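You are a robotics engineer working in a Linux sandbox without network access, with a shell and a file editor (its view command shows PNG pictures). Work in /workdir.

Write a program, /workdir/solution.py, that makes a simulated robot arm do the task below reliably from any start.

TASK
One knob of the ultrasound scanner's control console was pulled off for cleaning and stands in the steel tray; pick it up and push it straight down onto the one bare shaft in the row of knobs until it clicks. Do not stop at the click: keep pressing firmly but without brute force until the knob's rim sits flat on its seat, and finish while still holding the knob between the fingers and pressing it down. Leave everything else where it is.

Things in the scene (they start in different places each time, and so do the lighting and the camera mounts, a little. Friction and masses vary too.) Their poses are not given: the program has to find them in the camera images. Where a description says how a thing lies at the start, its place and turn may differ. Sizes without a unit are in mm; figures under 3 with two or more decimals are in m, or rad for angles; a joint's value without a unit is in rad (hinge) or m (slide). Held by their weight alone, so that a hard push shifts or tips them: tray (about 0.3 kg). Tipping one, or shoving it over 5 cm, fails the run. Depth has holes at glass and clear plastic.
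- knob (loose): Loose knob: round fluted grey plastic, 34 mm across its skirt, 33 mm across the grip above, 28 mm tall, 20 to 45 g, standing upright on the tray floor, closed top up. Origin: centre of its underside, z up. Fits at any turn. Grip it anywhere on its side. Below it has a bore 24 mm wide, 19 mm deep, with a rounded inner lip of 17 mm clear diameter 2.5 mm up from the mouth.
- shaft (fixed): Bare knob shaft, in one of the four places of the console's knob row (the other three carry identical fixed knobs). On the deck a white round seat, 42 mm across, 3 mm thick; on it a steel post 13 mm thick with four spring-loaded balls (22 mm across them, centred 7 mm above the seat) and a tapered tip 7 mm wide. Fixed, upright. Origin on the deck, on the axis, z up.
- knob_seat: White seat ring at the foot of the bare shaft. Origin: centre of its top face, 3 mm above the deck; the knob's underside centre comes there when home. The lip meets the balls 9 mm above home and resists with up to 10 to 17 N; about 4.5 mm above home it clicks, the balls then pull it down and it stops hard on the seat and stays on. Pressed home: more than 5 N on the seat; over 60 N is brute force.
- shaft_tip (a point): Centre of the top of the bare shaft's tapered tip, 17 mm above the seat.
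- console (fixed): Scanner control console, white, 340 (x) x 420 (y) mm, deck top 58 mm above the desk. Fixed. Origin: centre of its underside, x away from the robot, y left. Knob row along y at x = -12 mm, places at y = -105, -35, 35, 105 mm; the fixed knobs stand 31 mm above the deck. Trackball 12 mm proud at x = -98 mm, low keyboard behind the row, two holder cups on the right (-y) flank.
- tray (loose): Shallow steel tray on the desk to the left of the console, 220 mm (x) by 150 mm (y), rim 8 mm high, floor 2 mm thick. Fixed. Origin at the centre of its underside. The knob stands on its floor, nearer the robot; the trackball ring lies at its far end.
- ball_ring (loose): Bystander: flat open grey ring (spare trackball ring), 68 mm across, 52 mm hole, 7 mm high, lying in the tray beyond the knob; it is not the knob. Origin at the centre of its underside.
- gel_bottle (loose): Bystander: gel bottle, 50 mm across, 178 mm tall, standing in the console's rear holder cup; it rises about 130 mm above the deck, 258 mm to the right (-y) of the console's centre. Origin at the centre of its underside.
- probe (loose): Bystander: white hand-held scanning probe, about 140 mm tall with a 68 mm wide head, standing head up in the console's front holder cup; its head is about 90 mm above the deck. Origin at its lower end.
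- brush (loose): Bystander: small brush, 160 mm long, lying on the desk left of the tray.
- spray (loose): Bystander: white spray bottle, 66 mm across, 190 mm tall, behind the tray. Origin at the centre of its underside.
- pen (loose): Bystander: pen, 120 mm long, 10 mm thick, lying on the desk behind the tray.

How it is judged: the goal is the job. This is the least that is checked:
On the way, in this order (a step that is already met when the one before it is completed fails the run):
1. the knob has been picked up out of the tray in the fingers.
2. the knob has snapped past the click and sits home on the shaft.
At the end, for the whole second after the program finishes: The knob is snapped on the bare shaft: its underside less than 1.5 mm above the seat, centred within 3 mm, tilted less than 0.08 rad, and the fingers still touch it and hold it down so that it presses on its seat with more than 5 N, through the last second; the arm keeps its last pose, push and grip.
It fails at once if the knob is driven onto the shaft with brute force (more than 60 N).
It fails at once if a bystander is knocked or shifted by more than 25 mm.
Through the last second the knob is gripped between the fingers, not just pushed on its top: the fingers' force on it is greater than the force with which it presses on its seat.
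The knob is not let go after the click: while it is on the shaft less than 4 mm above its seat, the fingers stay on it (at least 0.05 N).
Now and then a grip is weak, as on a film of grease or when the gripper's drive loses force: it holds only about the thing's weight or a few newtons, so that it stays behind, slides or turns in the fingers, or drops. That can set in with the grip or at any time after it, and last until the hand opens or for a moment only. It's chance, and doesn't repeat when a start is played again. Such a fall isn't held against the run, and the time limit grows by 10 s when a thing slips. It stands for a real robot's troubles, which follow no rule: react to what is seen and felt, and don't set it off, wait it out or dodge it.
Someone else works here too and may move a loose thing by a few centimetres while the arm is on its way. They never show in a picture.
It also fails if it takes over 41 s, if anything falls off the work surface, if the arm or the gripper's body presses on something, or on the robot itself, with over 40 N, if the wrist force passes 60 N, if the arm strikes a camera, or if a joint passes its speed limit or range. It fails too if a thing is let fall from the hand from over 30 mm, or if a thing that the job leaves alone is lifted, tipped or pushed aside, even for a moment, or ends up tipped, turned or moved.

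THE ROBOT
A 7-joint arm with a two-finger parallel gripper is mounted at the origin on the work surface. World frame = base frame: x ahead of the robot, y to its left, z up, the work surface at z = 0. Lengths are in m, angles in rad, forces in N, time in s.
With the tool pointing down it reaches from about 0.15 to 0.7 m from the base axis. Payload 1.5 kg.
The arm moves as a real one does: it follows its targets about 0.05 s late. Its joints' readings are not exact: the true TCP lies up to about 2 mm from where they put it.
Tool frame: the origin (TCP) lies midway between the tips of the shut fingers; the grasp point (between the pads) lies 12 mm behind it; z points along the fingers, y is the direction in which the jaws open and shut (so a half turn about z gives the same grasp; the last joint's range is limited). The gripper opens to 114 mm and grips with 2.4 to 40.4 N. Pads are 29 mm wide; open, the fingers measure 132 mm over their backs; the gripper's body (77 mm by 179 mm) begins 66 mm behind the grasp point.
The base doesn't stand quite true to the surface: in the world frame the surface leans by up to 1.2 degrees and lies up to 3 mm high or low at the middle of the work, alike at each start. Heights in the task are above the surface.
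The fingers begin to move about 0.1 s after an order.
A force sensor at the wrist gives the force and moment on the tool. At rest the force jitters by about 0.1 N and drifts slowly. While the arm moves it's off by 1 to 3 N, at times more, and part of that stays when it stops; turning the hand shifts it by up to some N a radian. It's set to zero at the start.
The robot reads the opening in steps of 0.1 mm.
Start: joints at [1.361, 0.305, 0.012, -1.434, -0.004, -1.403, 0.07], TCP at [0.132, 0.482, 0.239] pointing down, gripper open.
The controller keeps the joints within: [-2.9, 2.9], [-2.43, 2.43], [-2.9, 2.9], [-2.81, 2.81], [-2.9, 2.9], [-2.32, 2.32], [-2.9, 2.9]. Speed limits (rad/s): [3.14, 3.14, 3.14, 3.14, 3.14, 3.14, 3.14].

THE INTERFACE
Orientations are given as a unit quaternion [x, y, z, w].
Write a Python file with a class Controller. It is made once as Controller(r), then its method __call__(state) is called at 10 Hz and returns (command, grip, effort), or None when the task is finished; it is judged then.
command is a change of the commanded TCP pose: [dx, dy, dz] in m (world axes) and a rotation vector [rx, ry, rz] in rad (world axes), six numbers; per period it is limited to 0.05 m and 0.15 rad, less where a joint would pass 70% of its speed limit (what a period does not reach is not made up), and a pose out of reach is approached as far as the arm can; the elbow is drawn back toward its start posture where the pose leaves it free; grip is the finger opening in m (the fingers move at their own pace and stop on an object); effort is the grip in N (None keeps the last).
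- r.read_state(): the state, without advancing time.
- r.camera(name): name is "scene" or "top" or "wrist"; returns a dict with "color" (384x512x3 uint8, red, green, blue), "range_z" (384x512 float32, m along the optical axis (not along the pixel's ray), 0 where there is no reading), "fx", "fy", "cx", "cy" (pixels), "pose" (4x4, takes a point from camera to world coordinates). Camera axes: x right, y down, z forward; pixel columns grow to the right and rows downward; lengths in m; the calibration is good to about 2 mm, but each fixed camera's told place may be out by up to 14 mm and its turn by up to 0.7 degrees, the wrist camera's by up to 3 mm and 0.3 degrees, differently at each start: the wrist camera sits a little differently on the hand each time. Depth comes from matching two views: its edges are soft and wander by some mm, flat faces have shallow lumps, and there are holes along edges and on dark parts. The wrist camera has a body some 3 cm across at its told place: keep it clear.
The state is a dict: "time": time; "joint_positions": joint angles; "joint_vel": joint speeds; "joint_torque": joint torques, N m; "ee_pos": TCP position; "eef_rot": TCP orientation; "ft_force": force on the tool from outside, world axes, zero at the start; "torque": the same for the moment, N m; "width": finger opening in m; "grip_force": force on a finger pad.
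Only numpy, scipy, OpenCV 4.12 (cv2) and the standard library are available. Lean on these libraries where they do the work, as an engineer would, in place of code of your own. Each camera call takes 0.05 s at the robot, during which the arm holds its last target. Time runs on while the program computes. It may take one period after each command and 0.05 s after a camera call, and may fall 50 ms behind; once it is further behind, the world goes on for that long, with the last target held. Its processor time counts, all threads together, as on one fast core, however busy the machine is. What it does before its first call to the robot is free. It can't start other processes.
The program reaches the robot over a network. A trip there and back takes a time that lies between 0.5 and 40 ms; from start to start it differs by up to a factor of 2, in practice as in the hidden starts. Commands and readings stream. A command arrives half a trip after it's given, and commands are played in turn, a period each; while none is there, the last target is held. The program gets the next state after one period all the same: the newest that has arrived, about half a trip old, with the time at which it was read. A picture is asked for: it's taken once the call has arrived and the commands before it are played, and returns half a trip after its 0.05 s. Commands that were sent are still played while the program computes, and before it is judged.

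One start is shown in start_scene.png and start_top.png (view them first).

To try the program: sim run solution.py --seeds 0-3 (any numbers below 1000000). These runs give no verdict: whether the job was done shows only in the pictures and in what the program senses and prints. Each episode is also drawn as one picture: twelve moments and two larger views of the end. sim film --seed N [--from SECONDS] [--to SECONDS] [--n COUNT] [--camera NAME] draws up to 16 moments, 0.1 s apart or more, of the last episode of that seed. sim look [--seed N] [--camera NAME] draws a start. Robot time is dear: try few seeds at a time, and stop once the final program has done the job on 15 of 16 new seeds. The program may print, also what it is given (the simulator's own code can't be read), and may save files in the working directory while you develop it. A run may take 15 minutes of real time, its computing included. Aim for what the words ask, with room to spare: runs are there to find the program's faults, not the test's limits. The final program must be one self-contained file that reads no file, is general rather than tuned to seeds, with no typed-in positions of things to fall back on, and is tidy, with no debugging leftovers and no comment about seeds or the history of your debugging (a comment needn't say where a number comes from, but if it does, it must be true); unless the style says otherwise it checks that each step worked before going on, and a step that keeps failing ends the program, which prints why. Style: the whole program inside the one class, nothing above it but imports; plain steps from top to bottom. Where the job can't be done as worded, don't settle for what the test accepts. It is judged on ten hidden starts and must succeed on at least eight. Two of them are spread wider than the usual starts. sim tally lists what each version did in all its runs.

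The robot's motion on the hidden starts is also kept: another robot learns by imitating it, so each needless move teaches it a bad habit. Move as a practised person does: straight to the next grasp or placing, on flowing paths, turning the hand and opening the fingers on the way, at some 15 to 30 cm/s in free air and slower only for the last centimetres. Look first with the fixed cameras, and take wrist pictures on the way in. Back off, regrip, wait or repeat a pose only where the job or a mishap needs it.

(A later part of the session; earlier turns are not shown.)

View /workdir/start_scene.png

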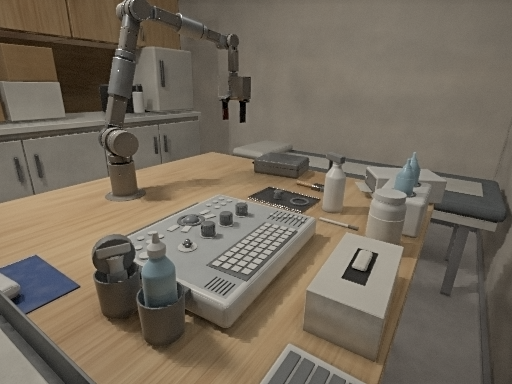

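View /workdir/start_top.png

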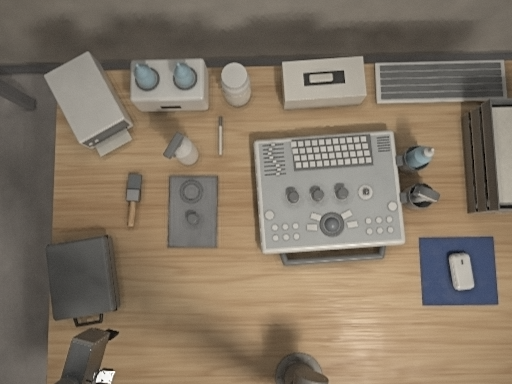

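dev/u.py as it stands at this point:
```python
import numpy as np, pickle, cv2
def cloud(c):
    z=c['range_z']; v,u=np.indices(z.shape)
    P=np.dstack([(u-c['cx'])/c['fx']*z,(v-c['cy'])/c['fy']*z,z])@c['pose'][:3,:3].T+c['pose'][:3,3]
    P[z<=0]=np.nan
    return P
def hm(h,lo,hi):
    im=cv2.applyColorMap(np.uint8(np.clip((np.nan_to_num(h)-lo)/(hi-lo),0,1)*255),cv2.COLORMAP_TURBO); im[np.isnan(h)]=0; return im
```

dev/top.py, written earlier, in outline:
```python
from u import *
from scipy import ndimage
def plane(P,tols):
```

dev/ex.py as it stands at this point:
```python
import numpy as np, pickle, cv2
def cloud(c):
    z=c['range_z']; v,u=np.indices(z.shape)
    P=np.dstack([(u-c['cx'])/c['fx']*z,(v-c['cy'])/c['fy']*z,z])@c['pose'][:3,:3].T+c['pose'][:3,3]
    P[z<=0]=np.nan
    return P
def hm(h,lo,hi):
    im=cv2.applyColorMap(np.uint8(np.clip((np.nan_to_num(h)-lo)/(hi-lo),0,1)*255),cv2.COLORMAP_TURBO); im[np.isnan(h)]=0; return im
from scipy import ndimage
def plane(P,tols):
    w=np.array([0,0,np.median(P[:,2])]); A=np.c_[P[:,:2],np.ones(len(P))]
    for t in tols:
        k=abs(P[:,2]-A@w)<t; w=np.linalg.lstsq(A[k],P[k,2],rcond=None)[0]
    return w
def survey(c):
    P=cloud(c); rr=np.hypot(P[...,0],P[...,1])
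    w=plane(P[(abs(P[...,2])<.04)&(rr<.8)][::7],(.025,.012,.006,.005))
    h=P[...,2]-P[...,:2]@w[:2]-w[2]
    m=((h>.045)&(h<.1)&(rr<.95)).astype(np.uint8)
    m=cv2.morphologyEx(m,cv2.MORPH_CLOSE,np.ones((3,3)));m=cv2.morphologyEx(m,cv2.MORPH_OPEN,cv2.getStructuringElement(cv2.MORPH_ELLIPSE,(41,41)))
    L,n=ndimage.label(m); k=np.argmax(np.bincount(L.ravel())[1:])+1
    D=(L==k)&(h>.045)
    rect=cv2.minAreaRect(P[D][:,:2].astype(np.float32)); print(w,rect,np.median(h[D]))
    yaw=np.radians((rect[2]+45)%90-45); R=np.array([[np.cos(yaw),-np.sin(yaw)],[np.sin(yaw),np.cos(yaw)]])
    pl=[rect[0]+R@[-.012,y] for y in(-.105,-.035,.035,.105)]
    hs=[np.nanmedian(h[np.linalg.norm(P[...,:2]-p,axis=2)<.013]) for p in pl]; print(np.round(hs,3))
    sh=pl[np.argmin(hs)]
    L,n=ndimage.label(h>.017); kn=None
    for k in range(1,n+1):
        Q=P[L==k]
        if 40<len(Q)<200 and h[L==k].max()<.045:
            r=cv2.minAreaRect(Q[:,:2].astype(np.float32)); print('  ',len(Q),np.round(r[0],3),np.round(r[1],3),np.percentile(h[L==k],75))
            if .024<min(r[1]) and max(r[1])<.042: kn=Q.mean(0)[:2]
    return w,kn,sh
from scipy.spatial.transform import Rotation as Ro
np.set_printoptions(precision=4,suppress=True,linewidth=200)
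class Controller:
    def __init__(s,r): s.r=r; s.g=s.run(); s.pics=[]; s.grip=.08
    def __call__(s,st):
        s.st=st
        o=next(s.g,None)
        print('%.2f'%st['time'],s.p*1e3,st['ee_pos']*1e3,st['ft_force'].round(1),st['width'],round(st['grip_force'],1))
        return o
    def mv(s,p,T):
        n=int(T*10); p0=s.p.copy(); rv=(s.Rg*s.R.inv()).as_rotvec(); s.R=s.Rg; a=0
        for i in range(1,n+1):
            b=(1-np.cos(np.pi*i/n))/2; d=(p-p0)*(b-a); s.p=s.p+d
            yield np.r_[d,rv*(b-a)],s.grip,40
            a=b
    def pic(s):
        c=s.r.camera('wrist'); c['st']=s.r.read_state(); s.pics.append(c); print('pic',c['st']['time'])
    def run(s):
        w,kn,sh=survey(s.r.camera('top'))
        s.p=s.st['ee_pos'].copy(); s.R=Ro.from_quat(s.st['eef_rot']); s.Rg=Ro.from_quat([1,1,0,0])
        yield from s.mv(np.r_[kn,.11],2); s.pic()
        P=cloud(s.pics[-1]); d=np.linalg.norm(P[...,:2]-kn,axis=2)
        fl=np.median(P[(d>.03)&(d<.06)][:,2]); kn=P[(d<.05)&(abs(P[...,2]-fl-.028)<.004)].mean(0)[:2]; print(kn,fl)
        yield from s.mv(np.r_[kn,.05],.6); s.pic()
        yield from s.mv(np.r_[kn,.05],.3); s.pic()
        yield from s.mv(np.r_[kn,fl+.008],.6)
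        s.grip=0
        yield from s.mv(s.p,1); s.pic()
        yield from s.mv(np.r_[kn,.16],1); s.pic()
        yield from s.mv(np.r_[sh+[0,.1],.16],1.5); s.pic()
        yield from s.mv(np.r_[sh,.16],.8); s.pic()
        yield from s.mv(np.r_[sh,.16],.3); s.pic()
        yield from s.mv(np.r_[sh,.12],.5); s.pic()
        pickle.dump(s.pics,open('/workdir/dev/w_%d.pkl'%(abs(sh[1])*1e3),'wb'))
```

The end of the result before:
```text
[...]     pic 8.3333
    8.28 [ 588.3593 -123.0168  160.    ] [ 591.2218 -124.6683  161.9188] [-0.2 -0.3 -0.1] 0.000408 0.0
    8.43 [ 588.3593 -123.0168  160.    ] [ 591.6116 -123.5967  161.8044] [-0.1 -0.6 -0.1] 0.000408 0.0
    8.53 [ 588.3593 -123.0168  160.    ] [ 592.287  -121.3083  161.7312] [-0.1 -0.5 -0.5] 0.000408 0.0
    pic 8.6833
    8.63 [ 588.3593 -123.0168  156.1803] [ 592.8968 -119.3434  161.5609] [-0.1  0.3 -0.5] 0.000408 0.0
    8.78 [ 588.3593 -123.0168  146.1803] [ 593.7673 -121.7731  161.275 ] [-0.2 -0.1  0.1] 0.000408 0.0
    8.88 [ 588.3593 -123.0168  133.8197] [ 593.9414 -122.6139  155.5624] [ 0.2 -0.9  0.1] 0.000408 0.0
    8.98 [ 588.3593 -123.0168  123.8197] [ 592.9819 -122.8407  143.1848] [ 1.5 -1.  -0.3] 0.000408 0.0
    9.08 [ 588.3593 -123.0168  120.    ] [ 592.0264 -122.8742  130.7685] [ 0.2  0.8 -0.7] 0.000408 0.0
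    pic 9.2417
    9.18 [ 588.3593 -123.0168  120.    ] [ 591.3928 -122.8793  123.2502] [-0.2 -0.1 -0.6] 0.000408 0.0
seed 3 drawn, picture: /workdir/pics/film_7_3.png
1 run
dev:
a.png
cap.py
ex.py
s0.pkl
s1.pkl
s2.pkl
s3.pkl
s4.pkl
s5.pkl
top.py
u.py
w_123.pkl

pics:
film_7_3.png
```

```bash
cd /workdir/dev; cat > show.py <<'E'
from u import *
import sys
ps=pickle.load(open(sys.argv[1],'rb')); rows=[]
for i in map(int,sys.argv[2:]):
    c=ps[i]; rows.append(np.vstack([c['color'][...,::-1],hm(cloud(c)[...,2],-.01,.2)]))
cv2.imwrite('a.png',np.hstack(rows))
E
python3 show.py w_123.pkl 0 2 5 7
```

View /workdir/dev/a.png

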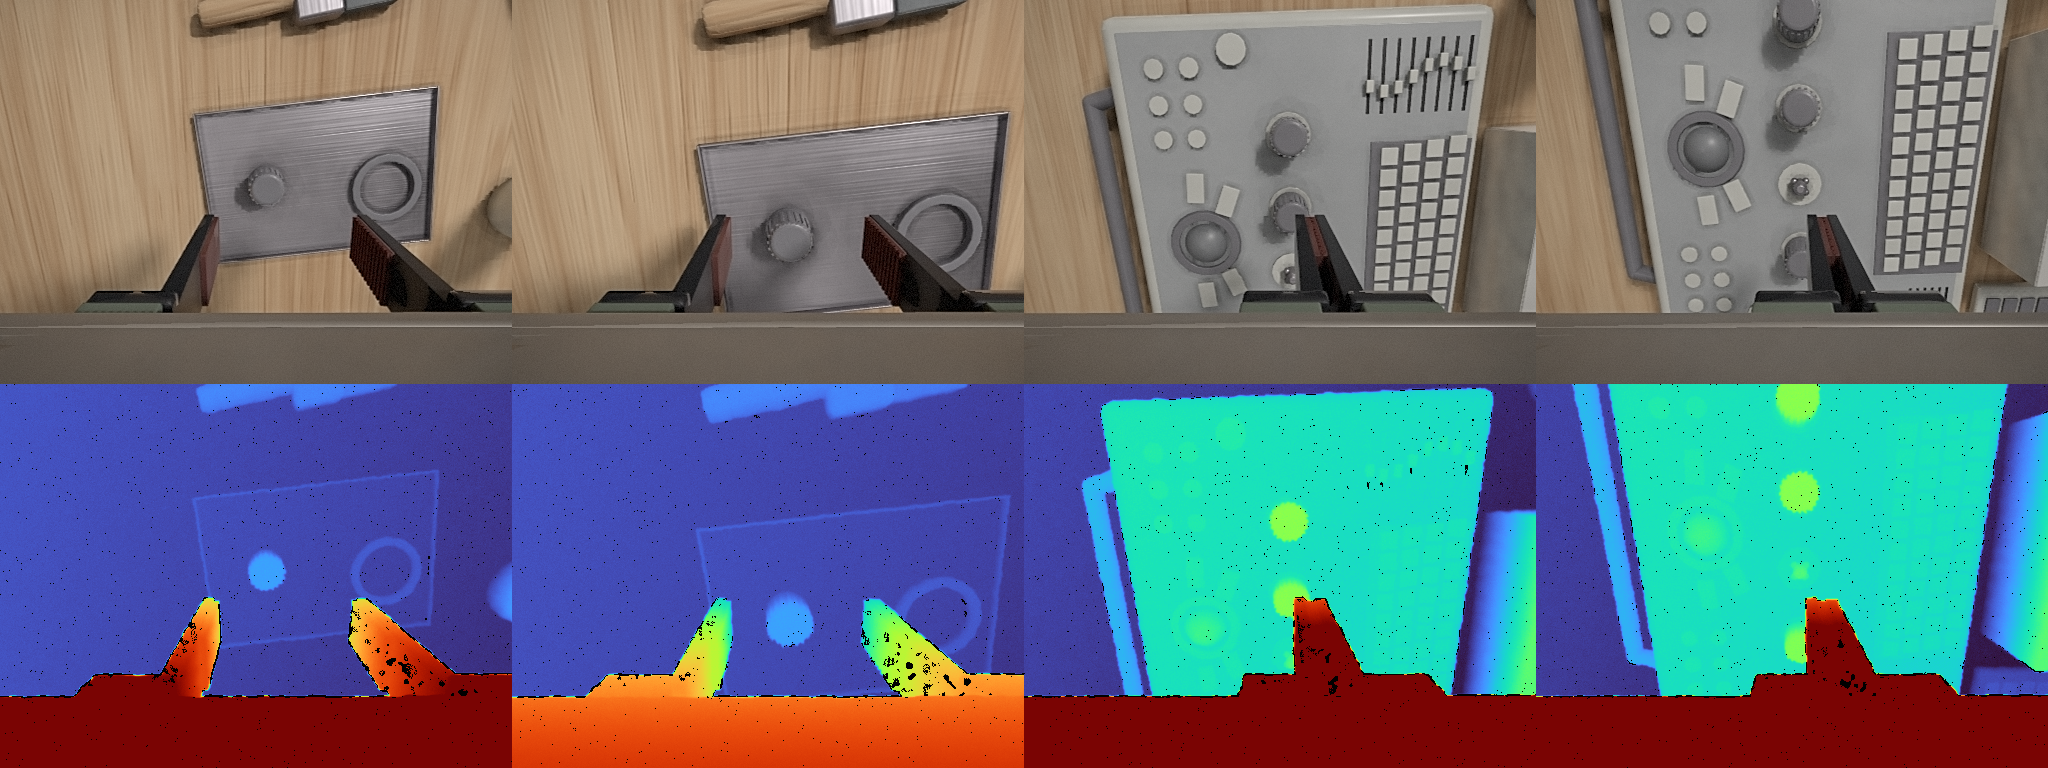

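```bash
cd /workdir/dev; cat > t2.py <<'E'
from top import *
from scipy.spatial.transform import Rotation as Ro
np.set_printoptions(precision=2,suppress=True)
ps=pickle.load(open('w_123.pkl','rb'))
def blobs(P,m):
    L,n=ndimage.label(m)
    for k in range(1,n+1):
        Q=P[L==k]
        if len(Q)>300:
            r=cv2.minAreaRect(Q[:,:2].astype(np.float32))
            if max(r[1])<.045: print('   ',len(Q),Q.mean(0)*1e3,np.array(r[0])*1e3,np.array(r[1])*1e3)
ims=[]
for i,c in enumerate(ps):
    P=cloud(c); st=c['st']; R=Ro.from_quat(st['eef_rot'])
    print(i,R.inv().apply(c['pose'][:3,3]-st['ee_pos'])*1e3, R.apply([0,0,1])*1e3)
    z0=0 if i<5 else .058
    w=plane(P[abs(P[...,2]-z0)<.015][::5],(.008,.004,.002,.001)); h=P[...,2]-P[...,:2]@w[:2]-w[2]; print(w*1e3)
    blobs(P,abs(h-.030)<.004)
    if i>5:
        g=np.array([.588,-.123]); m=(np.linalg.norm(P[...,:2]-g,axis=2)<.03)&(h>.012)&(h<.025); print('tip',P[m].mean(0)*1e3,h[m].max())
        a=np.arange(-100,101)*.0005; X,Y=np.meshgrid(g[0]+a,g[1]+a); W=np.dstack([X,Y,w[0]*X+w[1]*Y+w[2]+.003]); C=(W-c['pose'][:3,3])@c['pose'][:3,:3]
        im=cv2.remap(c['color'],np.float32(C[...,0]/C[...,2]*c['fx']+c['cx']),np.float32(C[...,1]/C[...,2]*c['fy']+c['cy']),cv2.INTER_LINEAR)
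        gr=np.log(im.astype(np.float32).mean(2)+10); gx=cv2.Sobel(gr,-1,1,0);gy=cv2.Sobel(gr,-1,0,1); mg=np.hypot(gx,gy)+.1
        for rad in(40,41,42,43):
            y,x=np.mgrid[-46:47,-46:47]; r=np.hypot(x,y)+1e-9; k=np.exp(-.5*(r-rad)**2); k/=k.sum()
            S=-(cv2.filter2D(gx/mg,-1,k*x/r)+cv2.filter2D(gy/mg,-1,k*y/r)); j=np.unravel_index(S.argmax(),S.shape); print('seat',rad,W[j]*1e3,S.max())
        cv2.circle(im,(int(j[1]),int(j[0])),42,(255,0,0)); ims.append(im[...,::-1])
cv2.imwrite('a.png',cv2.resize(np.hstack(ims),None,fx=2,fy=2))
E
python3 t2.py
```

View /workdir/dev/a.png

```text
0 [  72.15  -19.8  -166.23] [   3.83    2.63 -999.99]
[-17.63   8.13  10.13]
    896 [479.57 347.9   33.92] [479.73 347.38] [31.06 29.85]
1 [  72.26  -19.58 -167.07] [   4.25    3.   -999.99]
[-13.92   0.35  12.03]
    1330 [479.63 348.52  34.05] [479.43 347.52] [30.08 30.65]
2 [  72.61  -19.59 -165.91] [    2.12     0.77 -1000.  ]
[-13.88   0.38  12.02]
    1355 [479.78 348.67  34.03] [479.78 347.84] [29.9  30.39]
3 [  72.47  -19.48 -165.77] [   3.75    2.23 -999.99]
[-18.27   8.4   10.19]
    449 [479.19 347.63  33.85] [479.62 347.17] [28.56 30.67]
4 [  72.43  -19.52 -166.19] [   3.74    2.09 -999.99]
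[-18.07   8.24  10.2 ]
    591 [479.12 347.71  33.91] [478.84 347.03] [30.56 28.94]
5 [  72.53  -20.26 -165.68] [    1.64     1.69 -1000.  ]
[-14.37   3.79  66.36]
    1021 [577.34  26.62  88.2 ] [577.45  26.41] [29.57 29.08]
    606 [576.2  -40.43  87.29] [576.71 -41.56] [30.67 24.95]
6 [  72.81  -19.42 -165.71] [   3.22    2.65 -999.99]
[-10.97  10.44  64.57]
    912 [577.69  19.96  88.05] [577.35  19.2 ] [30.47 18.21]
    1147 [579.57 -43.49  87.43] [579.7  -43.65] [30.36 29.87]
    378 [ 575.97 -181.57   85.7 ] [ 575.22 -183.26] [14.71 30.4 ]
tip [ 581.57 -113.61   73.37] 0.024760858231041974
seat 40 [ 581.   -112.5    60.02] 0.6825762
seat 41 [ 581.   -112.5    60.02] 0.75971663
seat 42 [ 581.   -112.5    60.02] 0.60918975
seat 43 [ 581.5  -112.5    60.02] 0.23306671
7 [  73.24  -19.41 -165.79] [   3.28    2.69 -999.99]
[-11.08   9.26  64.55]
    1213 [577.98  22.75  88.13] [577.85  21.81] [30.68 23.17]
    1130 [579.33 -43.21  87.42] [579.56 -43.05] [30.08 30.32]
    474 [ 577.65 -181.67   85.75] [ 576.81 -183.25] [17.45 31.82]
tip [ 582.72 -115.23   73.36] 0.02450066832261559
seat 40 [ 581.   -112.5    60.07] 0.68662536
seat 41 [ 581.   -112.5    60.07] 0.7650441
seat 42 [ 581.   -112.5    60.07] 0.62098557
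seat 43 [ 581.5  -112.5    60.06] 0.26688653
8 [  72.61  -19.64 -167.3 ] [   3.36    2.41 -999.99]
[-9.82 10.07 64.01]
    373 [578.01  13.99  87.38] [578.13  13.36] [ 7.73 25.46]
    1619 [579.7  -43.67  87.48] [579.68 -44.17] [30.4  30.68]
    354 [ 575.6  -177.83   85.92] [ 575.   -177.27] [14.38 18.88]
tip [ 581.24 -114.19   73.57] 0.023277603695472715
seat 40 [ 581.5  -112.5    60.17] 0.6506064
seat 41 [ 581.5  -112.5    60.17] 0.73326373
seat 42 [ 581.5  -112.5    60.17] 0.53739476
seat 43 [ 564.5  -149.     59.97] 0.2578966
```

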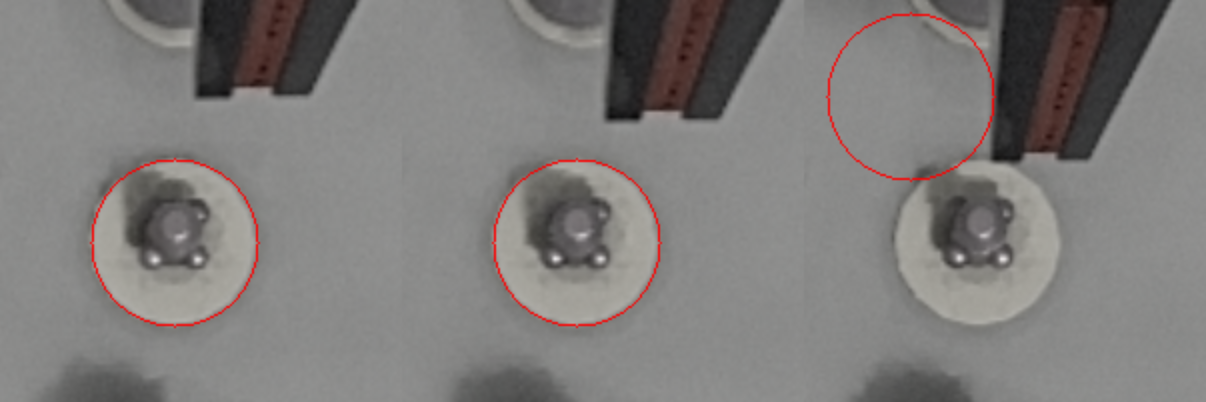

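```bash
cd /workdir/dev; sed '/^    def run/,$d' ex.py | sed "s/; print(w,rect.*//; s/; print('  ',len(Q).*//; s/precision=4/precision=1/; s/^        print('%.2f'/        if st['time']>3: print('%.2f'/" > ex2.py; cat >> ex2.py <<'E'
    def run(s):
        w,kn,sh=survey(s.r.camera('top')); s.grip=.06
        s.p=s.st['ee_pos']+[.003,0,.0025]; s.R=Ro.from_quat(s.st['eef_rot']); s.Rg=Ro.from_quat([1,1,0,0])
        yield from s.mv(np.r_[kn,.11],2); s.pic()
        P=cloud(s.pics[-1]); d=np.linalg.norm(P[...,:2]-kn,axis=2)
        fl=np.median(P[(d>.03)&(d<.06)&(P[...,2]<.05)][:,2]); kn=P[(d<.05)&(abs(P[...,2]-fl-.028)<.004)].mean(0)[:2]; print(kn*1e3,fl)
        yield from s.mv(np.r_[kn,.05],.6); s.pic()
        yield from s.mv(np.r_[kn,fl+.010],.6)
        s.grip=0
        yield from s.mv(s.p,.6); s.pic()
        yield from s.mv(np.r_[kn,.16],1); s.pic()
        yield from s.mv(np.r_[sh,.18],2.2); s.pic()
        c=s.pics[-1]; P=cloud(c); g=sh
        w=plane(P[abs(P[...,2]-.058)<.015][::5],(.008,.004,.002,.001))
        a=np.arange(-100,101)*.0005; X,Y=np.meshgrid(g[0]+a,g[1]+a); W=np.dstack([X,Y,w[0]*X+w[1]*Y+w[2]+.003]); C=(W-c['pose'][:3,3])@c['pose'][:3,:3]
        im=cv2.remap(c['color'],np.float32(C[...,0]/C[...,2]*c['fx']+c['cx']),np.float32(C[...,1]/C[...,2]*c['fy']+c['cy']),cv2.INTER_LINEAR)
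        gr=np.log(im.astype(np.float32).mean(2)+10); gx=cv2.Sobel(gr,-1,1,0);gy=cv2.Sobel(gr,-1,0,1); mg=np.hypot(gx,gy)+.1
        y,x=np.mgrid[-46:47,-46:47]; r=np.hypot(x,y)+1e-9; k=np.exp(-.5*(r-41)**2); k/=k.sum()
        S=-(cv2.filter2D(gx/mg,-1,k*x/r)+cv2.filter2D(gy/mg,-1,k*y/r)); j=np.unravel_index(S.argmax(),S.shape); print('seat',W[j]*1e3,S.max())
        seat=W[j]
        yield from s.mv(seat+[0,0,.035],1); s.pic()
        f0=s.st['ft_force'][2]
        for i in range(60):
            if s.st['ft_force'][2]-f0>24: break
            s.p=s.p+[0,0,-.001]
            yield np.array([0,0,-.001,0,0,0]),0,40
        yield from s.mv(s.p,2); s.pic()
        yield from s.mv(s.p+[.003,0,0],.5)
        yield from s.mv(s.p,1)
        pickle.dump(s.pics,open('/workdir/dev/w.pkl','wb'))
E
cd ..; sim run dev/ex2.py --seeds 3; cd dev; python3 show.py w.pkl 2 4 5 6
```

View /workdir/dev/a.png

```text
seed 3: ran (17.02 s, 0.1 s of it while the program computed)
  peaks (forces smoothed over 0.04 s; joint_speed as a share of its limit): {'wrist_N': 30.67, 'joint_speed': 0.26}
  printed:
    [0.1 0.1 0.1 0.1]
    pic 2.2083
    [479.3 348.1] 0.006117399213445035
    pic 2.8583
    3.06 [479.3 348.1  33.1] [479.4 349.5  44.8] [-0.5 -0.4 -0. ] 0.059976 0.0
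    3.16 [479.3 348.1  24.6] [479.2 349.1  36.9] [-0.6  0.2 -0.5] 0.059976 0.0
    3.26 [479.3 348.1  18.4] [479.1 348.6  27.9] [ 0.3 -0.1 -0.3] 0.059976 0.0
    3.36 [479.3 348.1  16.1] [479.1 348.2  20.3] [-0.4 -0.9 -0.8] 0.059976 0.0
    3.46 [479.3 348.1  16.1] [479.3 348.1  16.1] [-0.4 -0.1 -0.5] 0.059976 0.0
    3.56 [479.3 348.1  16.1] [479.5 347.9  15.3] [-0.3 -0.1 -0. ] 0.059976 0.0
    3.66 [479.3 348.1  16.1] [479.7 348.   15.3] [-0.2 -0.1 -0.2] 0.05304 0.0
    3.76 [479.3 348.1  16.1] [479.7 348.   15.2] [-0.3 -0.1 -0.2] 0.042228 0.0
    3.86 [479.3 348.1  16.1] [479.9 348.   15.1] [-0.4  0.1 -0.3] 0.032028 40.1
    3.96 [479.3 348.1  16.1] [479.9 348.1  15.1] [-0.2 -0.   0.5] 0.032028 40.0
    pic 4.1083
    4.06 [479.3 348.1  19.6] [479.9 348.   15.1] [-0.2 -0.   1.5] 0.032028 40.0
    4.21 [479.3 348.1  29.9] [479.8 348.1  15.1] [ 0.2  0.  -0.8] 0.032028 40.0
    4.31 [479.3 348.1  45.8] [476.6 346.2  19.5] [ 0.1 -0.3 -1.4] 0.032028 40.0
    4.41 [479.3 348.1  65.8] [476.5 345.7  33.3] [ 0.4  0.2 -1.2] 0.032028 40.0
    4.51 [479.3 348.1  88.1] [478.6 347.4  52.5] [ 0.3  0.8 -1.6] 0.032028 40.0
    4.61 [479.3 348.1 110.3] [478.4 347.2  74. ] [ 0.1  0.2 -0.9] 0.032028 40.0
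    4.71 [479.3 348.1 130.3] [478.5 347.3  96.6] [ 0.7  0.3 -0.7] 0.032028 40.0
    4.81 [479.3 348.1 146.3] [478.7 347.3 118.1] [-0.4  0.4 -1.8] 0.032028 40.0
    4.91 [479.3 348.1 156.5] [478.7 347.3 136.2] [-0.3  1.1 -1.2] 0.032028 40.0
    5.01 [479.3 348.1 160. ] [478.7 347.2 149.5] [ 0.3 -0.1 -0.4] 0.032028 40.0
    pic 5.1667
    5.11 [479.8 345.7 160.1] [478.8 347.3 156.8] [ 0.1 -0.7 -0.4] 0.032028 40.0
    5.27 [481.5 338.6 160.4] [479.3 347.1 158.8] [-0.   0.1 -1.4] 0.032028 40.0
    5.37 [484.2 326.8 160.9] [482.  344.1 160.5] [ 0.4  0.3 -0.2] 0.032028 40.0
    5.47 [487.9 310.7 161.6] [483.8 335.4 161. ] [-0.9  1.  -1.3] 0.032028 40.0
    5.57 [492.6 290.6 162.4] [486.4 319.8 161.2] [ 0.6  0.3 -0.5] 0.032028 40.0
    5.67 [498.1 266.8 163.5] [491.1 300.7 162. ] [-0.3  0.3 -0.2] 0.032028 40.0
    5.77 [504.3 239.9 164.6] [496.4 278.4 163.1] [-0.4  0.2 -0.3] 0.032028 40.0
    5.87 [511.2 210.4 165.8] [502.4 252.8 164.2] [-0.4  1.5 -0.6] 0.032028 40.0
    5.97 [518.5 178.9 167.2] [508.8 224.2 165.5] [-0.2  1.1 -0.3] 0.032028 40.0
    6.07 [526.1 146.1 168.6] [515.5 193.3 166.9] [-0.  -1.  -0.3] 0.032028 40.0
    6.17 [533.8 112.5 170. ] [523.  160.8 168.3] [-0.4 -1.  -0.5] 0.032028 40.0
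    6.27 [541.6  79.  171.4] [530.7 127.5 169.6] [-0.8  1.7 -0.6] 0.032028 40.0
    6.37 [549.2  46.2 172.8] [536.8  93.5 170.3] [-0.3  1.5 -1.6] 0.032028 40.0
    6.47 [556.5  14.7 174.2] [543.9  59.9 173.7] [ 0.2 -1.1 -0.9] 0.032028 40.0
    6.57 [563.3 -14.8 175.4] [551.3  27.8 175.7] [-0.1  0.4 -0.4] 0.032028 40.0
    6.67 [569.5 -41.7 176.5] [558.1  -2.7 177.1] [ 0.5  1.3 -1.2] 0.032028 40.0
    6.77 [575.  -65.5 177.6] [564.4 -31.3 178.4] [ 0.8  1.5 -0.3] 0.032028 40.0
    6.87 [579.7 -85.6 178.4] [569.8 -58.1 179.6] [ 0.3 -0.4 -1.6] 0.032028 40.0
    6.97 [ 583.4 -101.7  179.1] [574.2 -82.5 180.6] [ 0.2 -0.3 -0.9] 0.032028 40.0
    7.07 [ 586.1 -113.5  179.6] [578.3 -99.8 181.3] [ 0.3 -0.5 -0.3] 0.032028 40.0
    7.17 [ 587.8 -120.6  179.9] [ 581.9 -113.5  181.8] [-0.6 -1.  -1.1] 0.032028 40.0
    7.27 [ 588.4 -123.   180. ] [ 585.7 -121.1  181.3] [-0.1 -0.5 -1.1] 0.032028 40.0
    pic 7.4167
    seat [ 580.9 -112.5   60. ] 0.78413785
    7.37 [ 588.2 -122.8  177.9] [ 587.4 -124.2  180.5] [-0.1 -0.5 -0.8] 0.032028 40.0
    7.52 [ 587.6 -122.   171.9] [ 588.5 -123.   179.6] [-0.  -0.1 -1.3] 0.032028 40.0
    7.62 [ 586.8 -120.9  162.5] [ 590.9 -121.4  176.8] [ 0.  -0.3 -0.4] 0.032028 40.0
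    7.72 [ 585.8 -119.4  150.6] [ 589.5 -118.1  167.9] [ 0.1  0.7 -0.6] 0.032028 40.0
    7.82 [ 584.6 -117.8  137.5] [ 587.6 -119.2  156.4] [-0.6 -1.3  0. ] 0.032028 40.0
    7.92 [ 583.5 -116.1  124.3] [ 585.9 -118.5  143.3] [-0.6 -0.2  0.1] 0.032028 40.0
    8.02 [ 582.4 -114.7  112.5] [ 584.6 -116.9  130. ] [-0.6 -0.3  0.1] 0.032028 40.0
    8.12 [ 581.6 -113.5  103.1] [ 583.3 -115.6  117.4] [ 0.1 -0.7 -0.1] 0.032028 40.0
    8.22 [ 581.  -112.8   97.1] [ 582.2 -114.2  106.6] [-1.1 -0.1 -1.1] 0.032028 40.0
    8.32 [ 580.9 -112.5   95. ] [ 581.5 -113.2   98.9] [-0.3 -0.3 -0.5] 0.032028 40.0
    pic 8.475
    8.42 [ 580.9 -112.5   94. ] [ 581.1 -112.5   95.1] [-0.5 -0.5 -1. ] 0.032028 40.0
    8.57 [ 580.9 -112.5   93. ] [ 581.7 -112.2   94.2] [ 0.2 -0.3 -0.8] 0.032028 40.0
    8.68 [ 580.9 -112.5   92. ] [ 581.8 -111.4   93.3] [ 0.   0.1 -0.6] 0.032028 40.0
    8.78 [ 580.9 -112.5   91. ] [ 581.6 -111.5   92.1] [-0.3  0.2 -0.8] 0.032028 40.0
    8.88 [ 580.9 -112.5   90. ] [ 581.5 -111.9   91. ] [-0.4 -0.2 -0.8] 0.032028 40.0
    8.97 [ 580.9 -112.5   89. ] [ 581.4 -112.2   90. ] [ 0.3 -0.2 -0.7] 0.032028 40.0
    9.07 [ 580.9 -112.5   88. ] [ 581.3 -112.4   88.9] [-0.   0.2 -0.7] 0.032028 40.0
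    9.18 [ 580.9 -112.5   87. ] [ 581.3 -112.5   87.9] [-0.1 -0.2 -0.5] 0.032028 40.0
    9.28 [ 580.9 -112.5   86. ] [ 581.3 -112.6   86.9] [-0.5 -0.3 -0.7] 0.032028 40.0
    9.38 [ 580.9 -112.5   85. ] [ 581.3 -112.6   85.9] [-0.6 -0.  -0.7] 0.032028 40.0
    9.47 [ 580.9 -112.5   84. ] [ 581.3 -112.6   84.9] [-0.3 -0.3 -0.6] 0.032028 40.0
    9.57 [ 580.9 -112.5   83. ] [ 581.3 -112.6   83.9] [-0.1 -0.3 -0.4] 0.032028 40.0
    9.68 [ 580.9 -112.5   82. ] [ 581.3 -112.6   82.9] [-0.2 -0.3 -0.5] 0.032028 40.0
    9.78 [ 580.9 -112.5   81. ] [ 581.3 -112.5   81.9] [-0.2 -0.1 -0.5] 0.032028 40.0
    9.88 [ 580.9 -112.5   80. ] [ 581.3 -112.5   80.9] [-0.2 -0.2 -0.7] 0.032028 40.0
    9.97 [ 580.9 -112.5   79. ] [ 581.3 -112.5   79.9] [-0.2 -0.2 -0.7] 0.032028 40.0
    10.07 [ 580.9 -112.5   78. ] [ 581.4 -112.6   79. ] [ 0.2  0.2 -0.6] 0.032028 40.0
    10.18 [ 580.9 -112.5   77. ] [ 581.7 -112.6   78. ] [-0.1 -0.2 -0.5] 0.032028 40.0
    10.28 [ 580.9 -112.5   76. ] [ 581.7 -112.6   77. ] [ 0.1 -0.5  0. ] 0.032028 40.0
    10.38 [ 580.9 -112.5   75. ] [ 582.1 -112.7   76.7] [-0.2  0.1  2. ] 0.032028 40.0
    10.47 [ 580.9 -112.5   74. ] [ 583.3 -112.8   76.2] [-0.3  0.1  2.9] 0.032028 40.0
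    10.57 [ 580.9 -112.5   73. ] [ 583.7 -112.7   76. ] [-0.1  0.5  6.6] 0.032028 40.0
    10.68 [ 580.9 -112.5   72. ] [ 583.7 -112.8   75.9] [-0.1  0.5  8.4] 0.032028 40.0
    10.78 [ 580.9 -112.5   71. ] [ 583.6 -112.9   75.8] [-0.2  0.6 10. ] 0.032028 40.0
    10.88 [ 580.9 -112.5   70. ] [ 583.6 -113.    75.7] [-0.3  0.6 11.8] 0.032028 40.0
    10.97 [ 580.9 -112.5   69. ] [ 583.7 -113.1   75.1] [-0.2  0.6 11.4] 0.032028 40.0
    11.07 [ 580.9 -112.5   68. ] [ 583.6 -112.8   72.6] [-0.1  0.6  3.8] 0.032028 40.0
    11.18 [ 580.9 -112.5   67. ] [ 583.  -112.5   67.8] [ 1.7 -0.2 -0.4] 0.032028 40.0
    11.28 [ 580.9 -112.5   66. ] [ 582.9 -112.5   67.7] [1.3 0.1 4. ] 0.032028 40.0
    11.38 [ 580.9 -112.5   65. ] [ 582.9 -112.5   67.7] [0.8 0.5 6.9] 0.032028 40.0
    11.47 [ 580.9 -112.5   64. ] [ 582.9 -112.5   67.6] [0.3 0.8 9. ] 0.032028 40.0
    11.57 [ 580.9 -112.5   63. ] [ 582.9 -112.5   67.6] [ 0.3  0.8 10.6] 0.032028 40.0
    11.68 [ 580.9 -112.5   62. ] [ 582.9 -112.5   67.6] [ 0.3  0.9 12.8] 0.032028 40.0
    11.78 [ 580.9 -112.5   61. ] [ 582.9 -112.6   67.5] [-0.2  1.2 15.2] 0.032028 40.1
    11.88 [ 580.9 -112.5   60. ] [ 583.  -112.6   67.5] [-0.8  1.5 17.7] 0.032028 40.1
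    11.97 [ 580.9 -112.5   59. ] [ 583.  -112.6   67.5] [-1.5  1.8 20. ] 0.032028 40.1
    12.07 [ 580.9 -112.5   58. ] [ 583.  -112.6   67.4] [-2.2  2.  22.4] 0.032028 40.1
    12.18 [ 580.9 -112.5   58. ] [ 583.  -112.6   67.4] [-2.8  2.4 25. ] 0.032028 40.1
    12.28 [ 580.9 -112.5   58. ] [ 583.  -112.6   67.4] [-3.2  2.5 25.7] 0.032028 40.1
    12.38 [ 580.9 -112.5   58. ] [ 583.  -112.6   67.4] [-3.4  2.5 25.9] 0.032028 40.1
    12.47 [ 580.9 -112.5   58. ] [ 583.  -112.6   67.4] [-3.4  2.5 26. ] 0.032028 40.1
    12.57 [ 580.9 -112.5   58. ] [ 583.  -112.6   67.4] [-3.4  2.6 26.3] 0.032028 40.1
    12.68 [ 580.9 -112.5   58. ] [ 583.  -112.6   67.4] [-3.5  2.6 26.3] 0.032028 40.1
    12.78 [ 580.9 -112.5   58. ] [ 583.  -112.6   67.4] [-3.5  2.6 26.5] 0.032028 40.1
    12.88 [ 580.9 -112.5   58. ] [ 583.  -112.6   67.4] [-3.7  2.6 26.6] 0.032028 40.1
    12.97 [ 580.9 -112.5   58. ] [ 583.  -112.6   67.4] [-3.6  2.7 27.1] 0.032028 40.1
    13.07 [ 580.9 -112.5   58. ] [ 583.  -112.6   67.4] [-3.8  2.6 27.2] 0.032028 40.1
    13.18 [ 580.9 -112.5   58. ] [ 583.  -112.6   67.4] [-3.7  2.7 27.5] 0.032028 40.1
    13.28 [ 580.9 -112.5   58. ] [ 583.  -112.6   67.3] [-3.9  2.6 27.6] 0.032028 40.1
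    13.38 [ 580.9 -112.5   58. ] [ 583.  -112.6   67.3] [-3.8  2.7 27.8] 0.032028 40.1
    13.47 [ 580.9 -112.5   58. ] [ 583.  -112.6   67.3] [-3.9  2.7 27.9] 0.032028 40.1
    13.57 [ 580.9 -112.5   58. ] [ 583.  -112.6   67.3] [-4.   2.9 28.1] 0.032028 40.1
    13.68 [ 580.9 -112.5   58. ] [ 583.  -112.6   67.3] [-3.9  2.8 28.2] 0.032028 40.1
    13.78 [ 580.9 -112.5   58. ] [ 583.  -112.6   67.3] [-4.   2.8 28.4] 0.032028 40.1
    13.88 [ 580.9 -112.5   58. ] [ 583.  -112.6   67.3] [-4.1  2.8 28.4] 0.032028 40.1
    13.97 [ 580.9 -112.5   58. ] [ 583.  -112.6   67.3] [-4.1  2.9 28.5] 0.032028 40.1
    14.07 [ 580.9 -112.5   58. ] [ 583.  -112.6   67.3] [-4.2  2.9 28.7] 0.032028 40.1
    pic 14.225
    14.18 [ 581.1 -112.5   58. ] [ 583.  -112.6   67.3] [-4.1  2.9 28.9] 0.032028 40.1
    14.32 [ 581.9 -112.5   58. ] [ 583.  -112.6   67.3] [-4.2  2.9 28.9] 0.032028 40.1
    14.43 [ 582.8 -112.5   58. ] [ 583.  -112.6   67.3] [-4.3  2.9 28.7] 0.032028 40.1
    14.53 [ 583.6 -112.5   58. ] [ 583.  -112.6   67.3] [-4.9  3.  28.1] 0.032028 40.1
    14.62 [ 583.9 -112.5   58. ] [ 583.  -112.6   67.3] [-6.1  3.  28.7] 0.032028 40.1
    14.72 [ 583.9 -112.5   58. ] [ 583.1 -112.6   67.3] [-6.3  2.9 28.8] 0.032028 40.1
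    14.82 [ 583.9 -112.5   58. ] [ 583.1 -112.6   67.3] [-6.6  3.2 28.9] 0.032028 40.1
    14.93 [ 583.9 -112.5   58. ] [ 583.1 -112.6   67.3] [-6.7  3.1 29. ] 0.032028 40.1
    15.03 [ 583.9 -112.5   58. ] [ 583.1 -112.6   67.3] [-6.7  3.1 29. ] 0.032028 40.1
    15.12 [ 583.9 -112.5   58. ] [ 583.1 -112.6   67.3] [-6.7  3.  29.1] 0.032028 40.1
    15.22 [ 583.9 -112.5   58. ] [ 583.1 -112.6   67.3] [-6.8  3.1 29.2] 0.032028 40.1
    15.32 [ 583.9 -112.5   58. ] [ 583.1 -112.6   67.3] [-6.8  3.1 29.3] 0.032028 40.1
    15.43 [ 583.9 -112.5   58. ] [ 583.1 -112.6   67.3] [-6.7  3.2 29.3] 0.032028 40.1
    15.53 [ 583.9 -112.5   58. ] [ 583.1 -112.6   67.3] [-6.8  3.1 29.3] 0.032028 40.1
    15.62 [ 583.9 -112.5   58. ] [ 583.1 -112.6   67.3] [-6.8  3.1 29.4] 0.032028 40.1
    15.72 [ 583.9 -112.5   58. ] [ 583.1 -112.6   67.3] [-6.8  3.1 29.4] 0.032028 40.1
seed 3 drawn, picture: /workdir/pics/film_8_3.png
1 run
```

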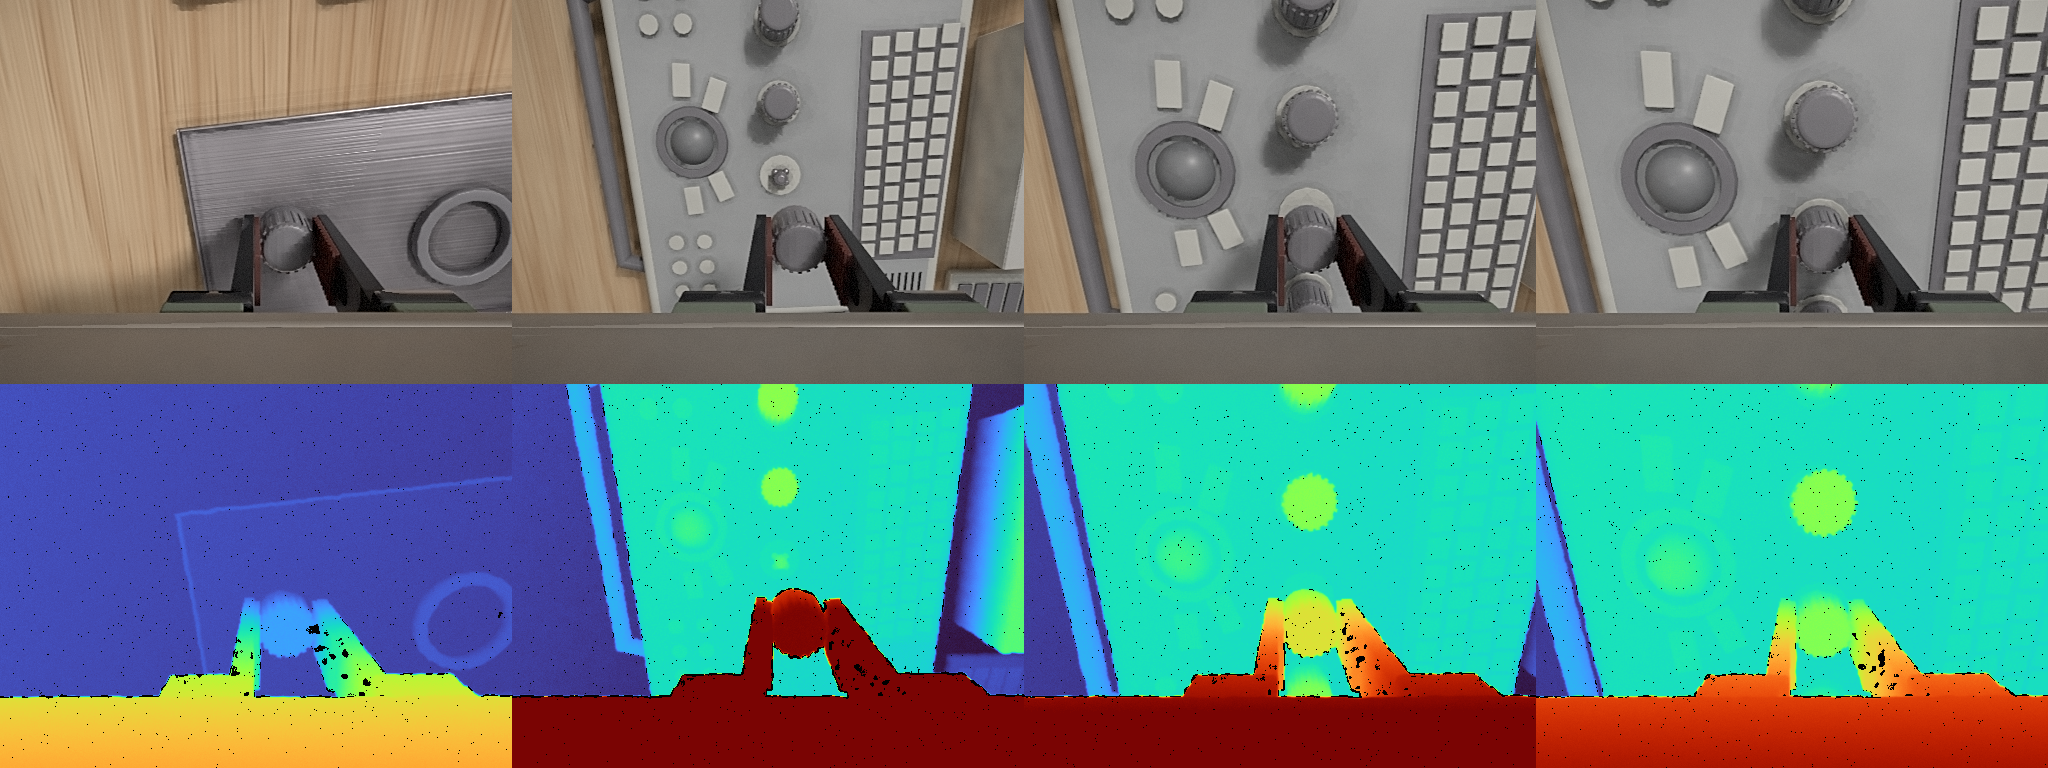

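```bash
cd /workdir/dev; cat > t3.py <<'E'
from top import *
from scipy.spatial.transform import Rotation as Ro
np.set_printoptions(precision=2,suppress=True)
ps=pickle.load(open('w.pkl','rb')); d=pickle.load(open('s3.pkl','rb'))
T=np.eye(4); T[:3,:3]=Ro.from_quat(d['st']['eef_rot']).as_matrix(); T[:3,3]=d['st']['ee_pos']; X=np.linalg.inv(d['wrist']['pose'])@T
ims=[]
for i,c in enumerate(ps):
    P=cloud(c); T=c['pose']@X; Q=P-T[:3,3]
    m=np.linalg.norm(Q[...,:2],axis=2)<.009; m&=Q[...,2]<.04
    z=np.median(Q[m][:,2]); top=(abs(Q[...,2]-z)<.0025)&(np.linalg.norm(Q[...,:2],axis=2)<.03)
    t=cv2.morphologyEx(top.astype(np.uint8),cv2.MORPH_CLOSE,np.ones((3,3))); t=cv2.morphologyEx(t,cv2.MORPH_OPEN,cv2.getStructuringElement(2,(21,21)))>0
    r=cv2.minAreaRect(Q[t&top][:,:2].astype(np.float32))
    print(i,T[:3,3]*1e3,c['st']['ee_pos']*1e3,Q[t&top].mean(0)*1e3,np.array(r[:2]).ravel()*1e3,z*1e3,plane(Q[m],(.003,.002))[:2]*1e3)
    if i>3:
        w=plane(P[abs(P[...,2]-.058)<.015][::5],(.008,.004,.002,.001)); h=P[...,2]-P[...,:2]@w[:2]-w[2]; print('  top above deck',np.median(h[m])*1e3,'nb',np.median(h[np.linalg.norm(P[...,:2]-[.5797,-.0437],axis=2)<.009])*1e3,w*1e3,w@[.581,-.1125,1]*1e3)
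    if i in(2,4,6): s=np.s_[180:310,220:360]; ims.append(np.vstack([c['color'][s][...,::-1],hm(Q[s][...,2]-z,-.01,.01)]))
cv2.imwrite('a.png',cv2.resize(np.hstack(ims),None,fx=3.5,fy=3.5,interpolation=0))
E
python3 t3.py
```

View /workdir/dev/a.png

```text
0 [486.24 339.25 110.42] [486.58 339.56 109.99] [ -7.     8.83 -76.42] [-7.02  8.66 28.71 27.17] -76.41970375711004 [-65.11  76.45]
1 [478.95 348.37  50.97] [479.01 348.23  49.57] [  0.78  -0.38 -16.89] [ 0.77 -0.89 28.93 28.8 ] -16.689973069693774 [-14.75  -9.7 ]
2 [479.82 348.08  15.06] [479.87 348.05  15.07] [-2.66  0.46 19.06] [-2.38 -0.33 29.57 29.29] 19.18868842574492 [-12.55   6.1 ]
3 [478.76 347.36 157.11] [478.84 347.42 158.33] [-2.31  0.79 19.05] [-2.26 -0.03 28.69 29.69] 19.015765028257746 [-10.71  10.03]
4 [ 587.4  -124.22  180.52] [ 587.64 -124.07  180.25] [-2.03  0.81 19.01] [-1.51  0.05 30.1  29.08] 19.02850274591411 [-13.96  16.63]
  top above deck 142.78288558329817 nb 29.86752985222636 [-11.28  10.63  64.72] 56.970137672704944
5 [ 581.04 -112.51   95.05] [ 581.39 -112.19   94.42] [-2.05  0.63 19.  ] [-2.19 -0.34 29.18 29.89] 19.116546415968703 [-15.8   14.29]
  top above deck 56.87620489017095 nb 29.917602266166348 [-9.48  7.63 63.67] 57.300899142267625
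6 [ 582.94 -112.55   67.31] [ 582.98 -112.57   67.33] [-2.14  0.52 19.39] [-2.44 -0.53 29.69 29.7 ] 19.53539156961183 [-4.49 11.05]
  top above deck 29.703996452015616 nb 29.944216488430126 [-10.97   7.86  64.43] 57.168099965469516
```

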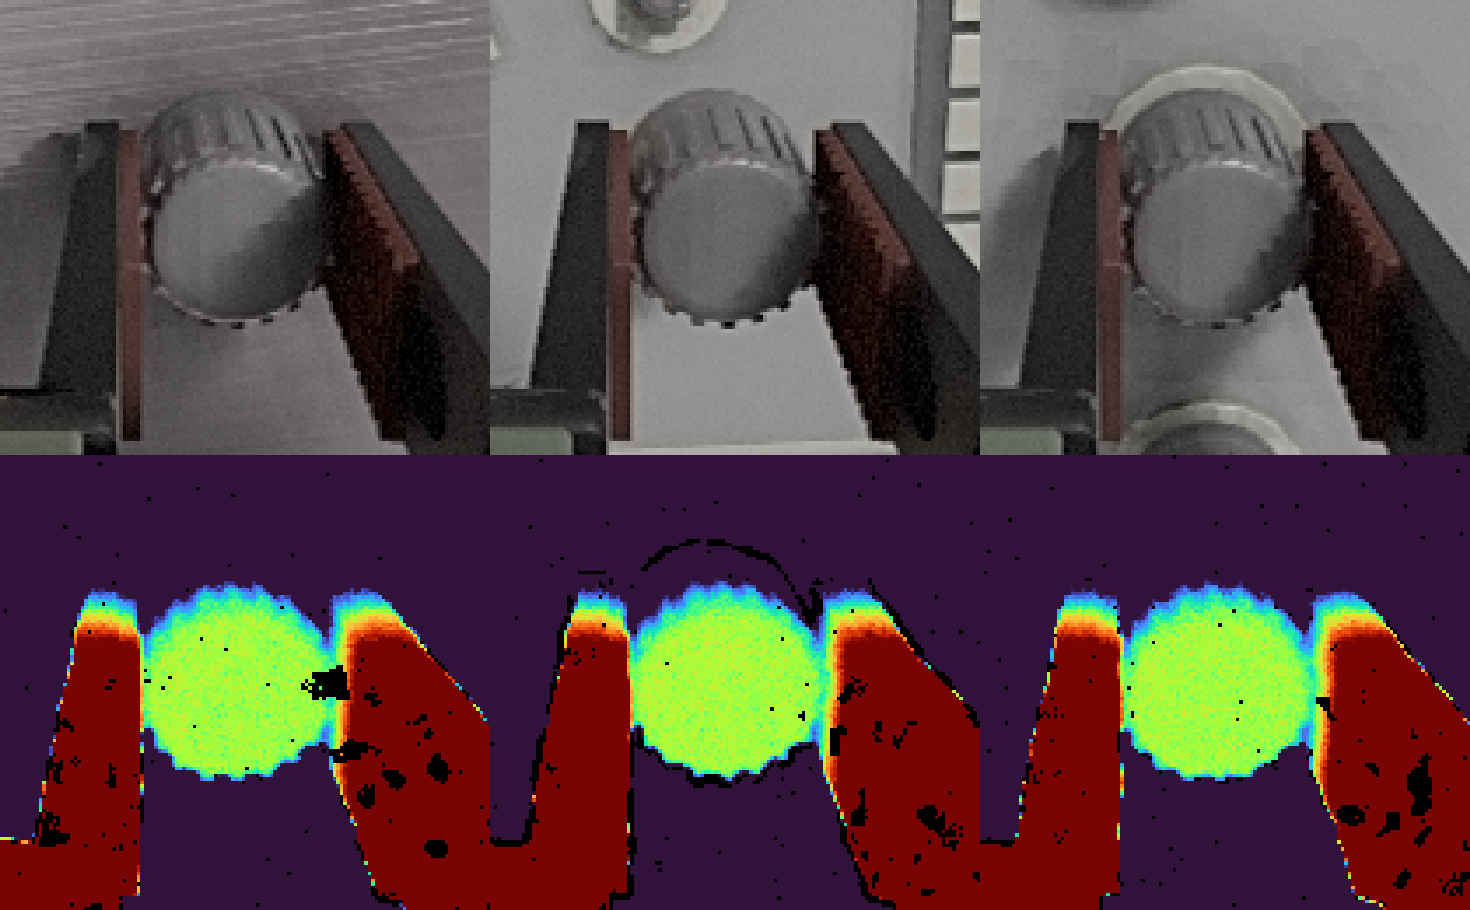

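```bash
cd /workdir/dev; python3 -c "
from u import *
rows=[]
for i in (0,4,2):
    c=pickle.load(open(f's{i}.pkl','rb'))['top']; P=cloud(c)
    rows.append(np.vstack([c['color'][...,::-1],hm(P[...,2],0,.2)])); print(P[280,80],P[250,105],P[300,140])
cv2.imwrite('a.png',np.hstack(rows))
"
```

View /workdir/dev/a.png

```text
[0.3016623  0.5712436  0.08891557] [0.37906297 0.53129407 0.01645384] [0.23400532 0.42561634 0.01914005]
[0.27707097 0.60688171 0.06793698] [0.36129913 0.5487079  0.04234569] [nan nan nan]
[0.28738641 0.57880364 0.08130252] [0.36865945 0.53528512 0.01789366] [0.22256051 0.42708894 0.01096698]
```

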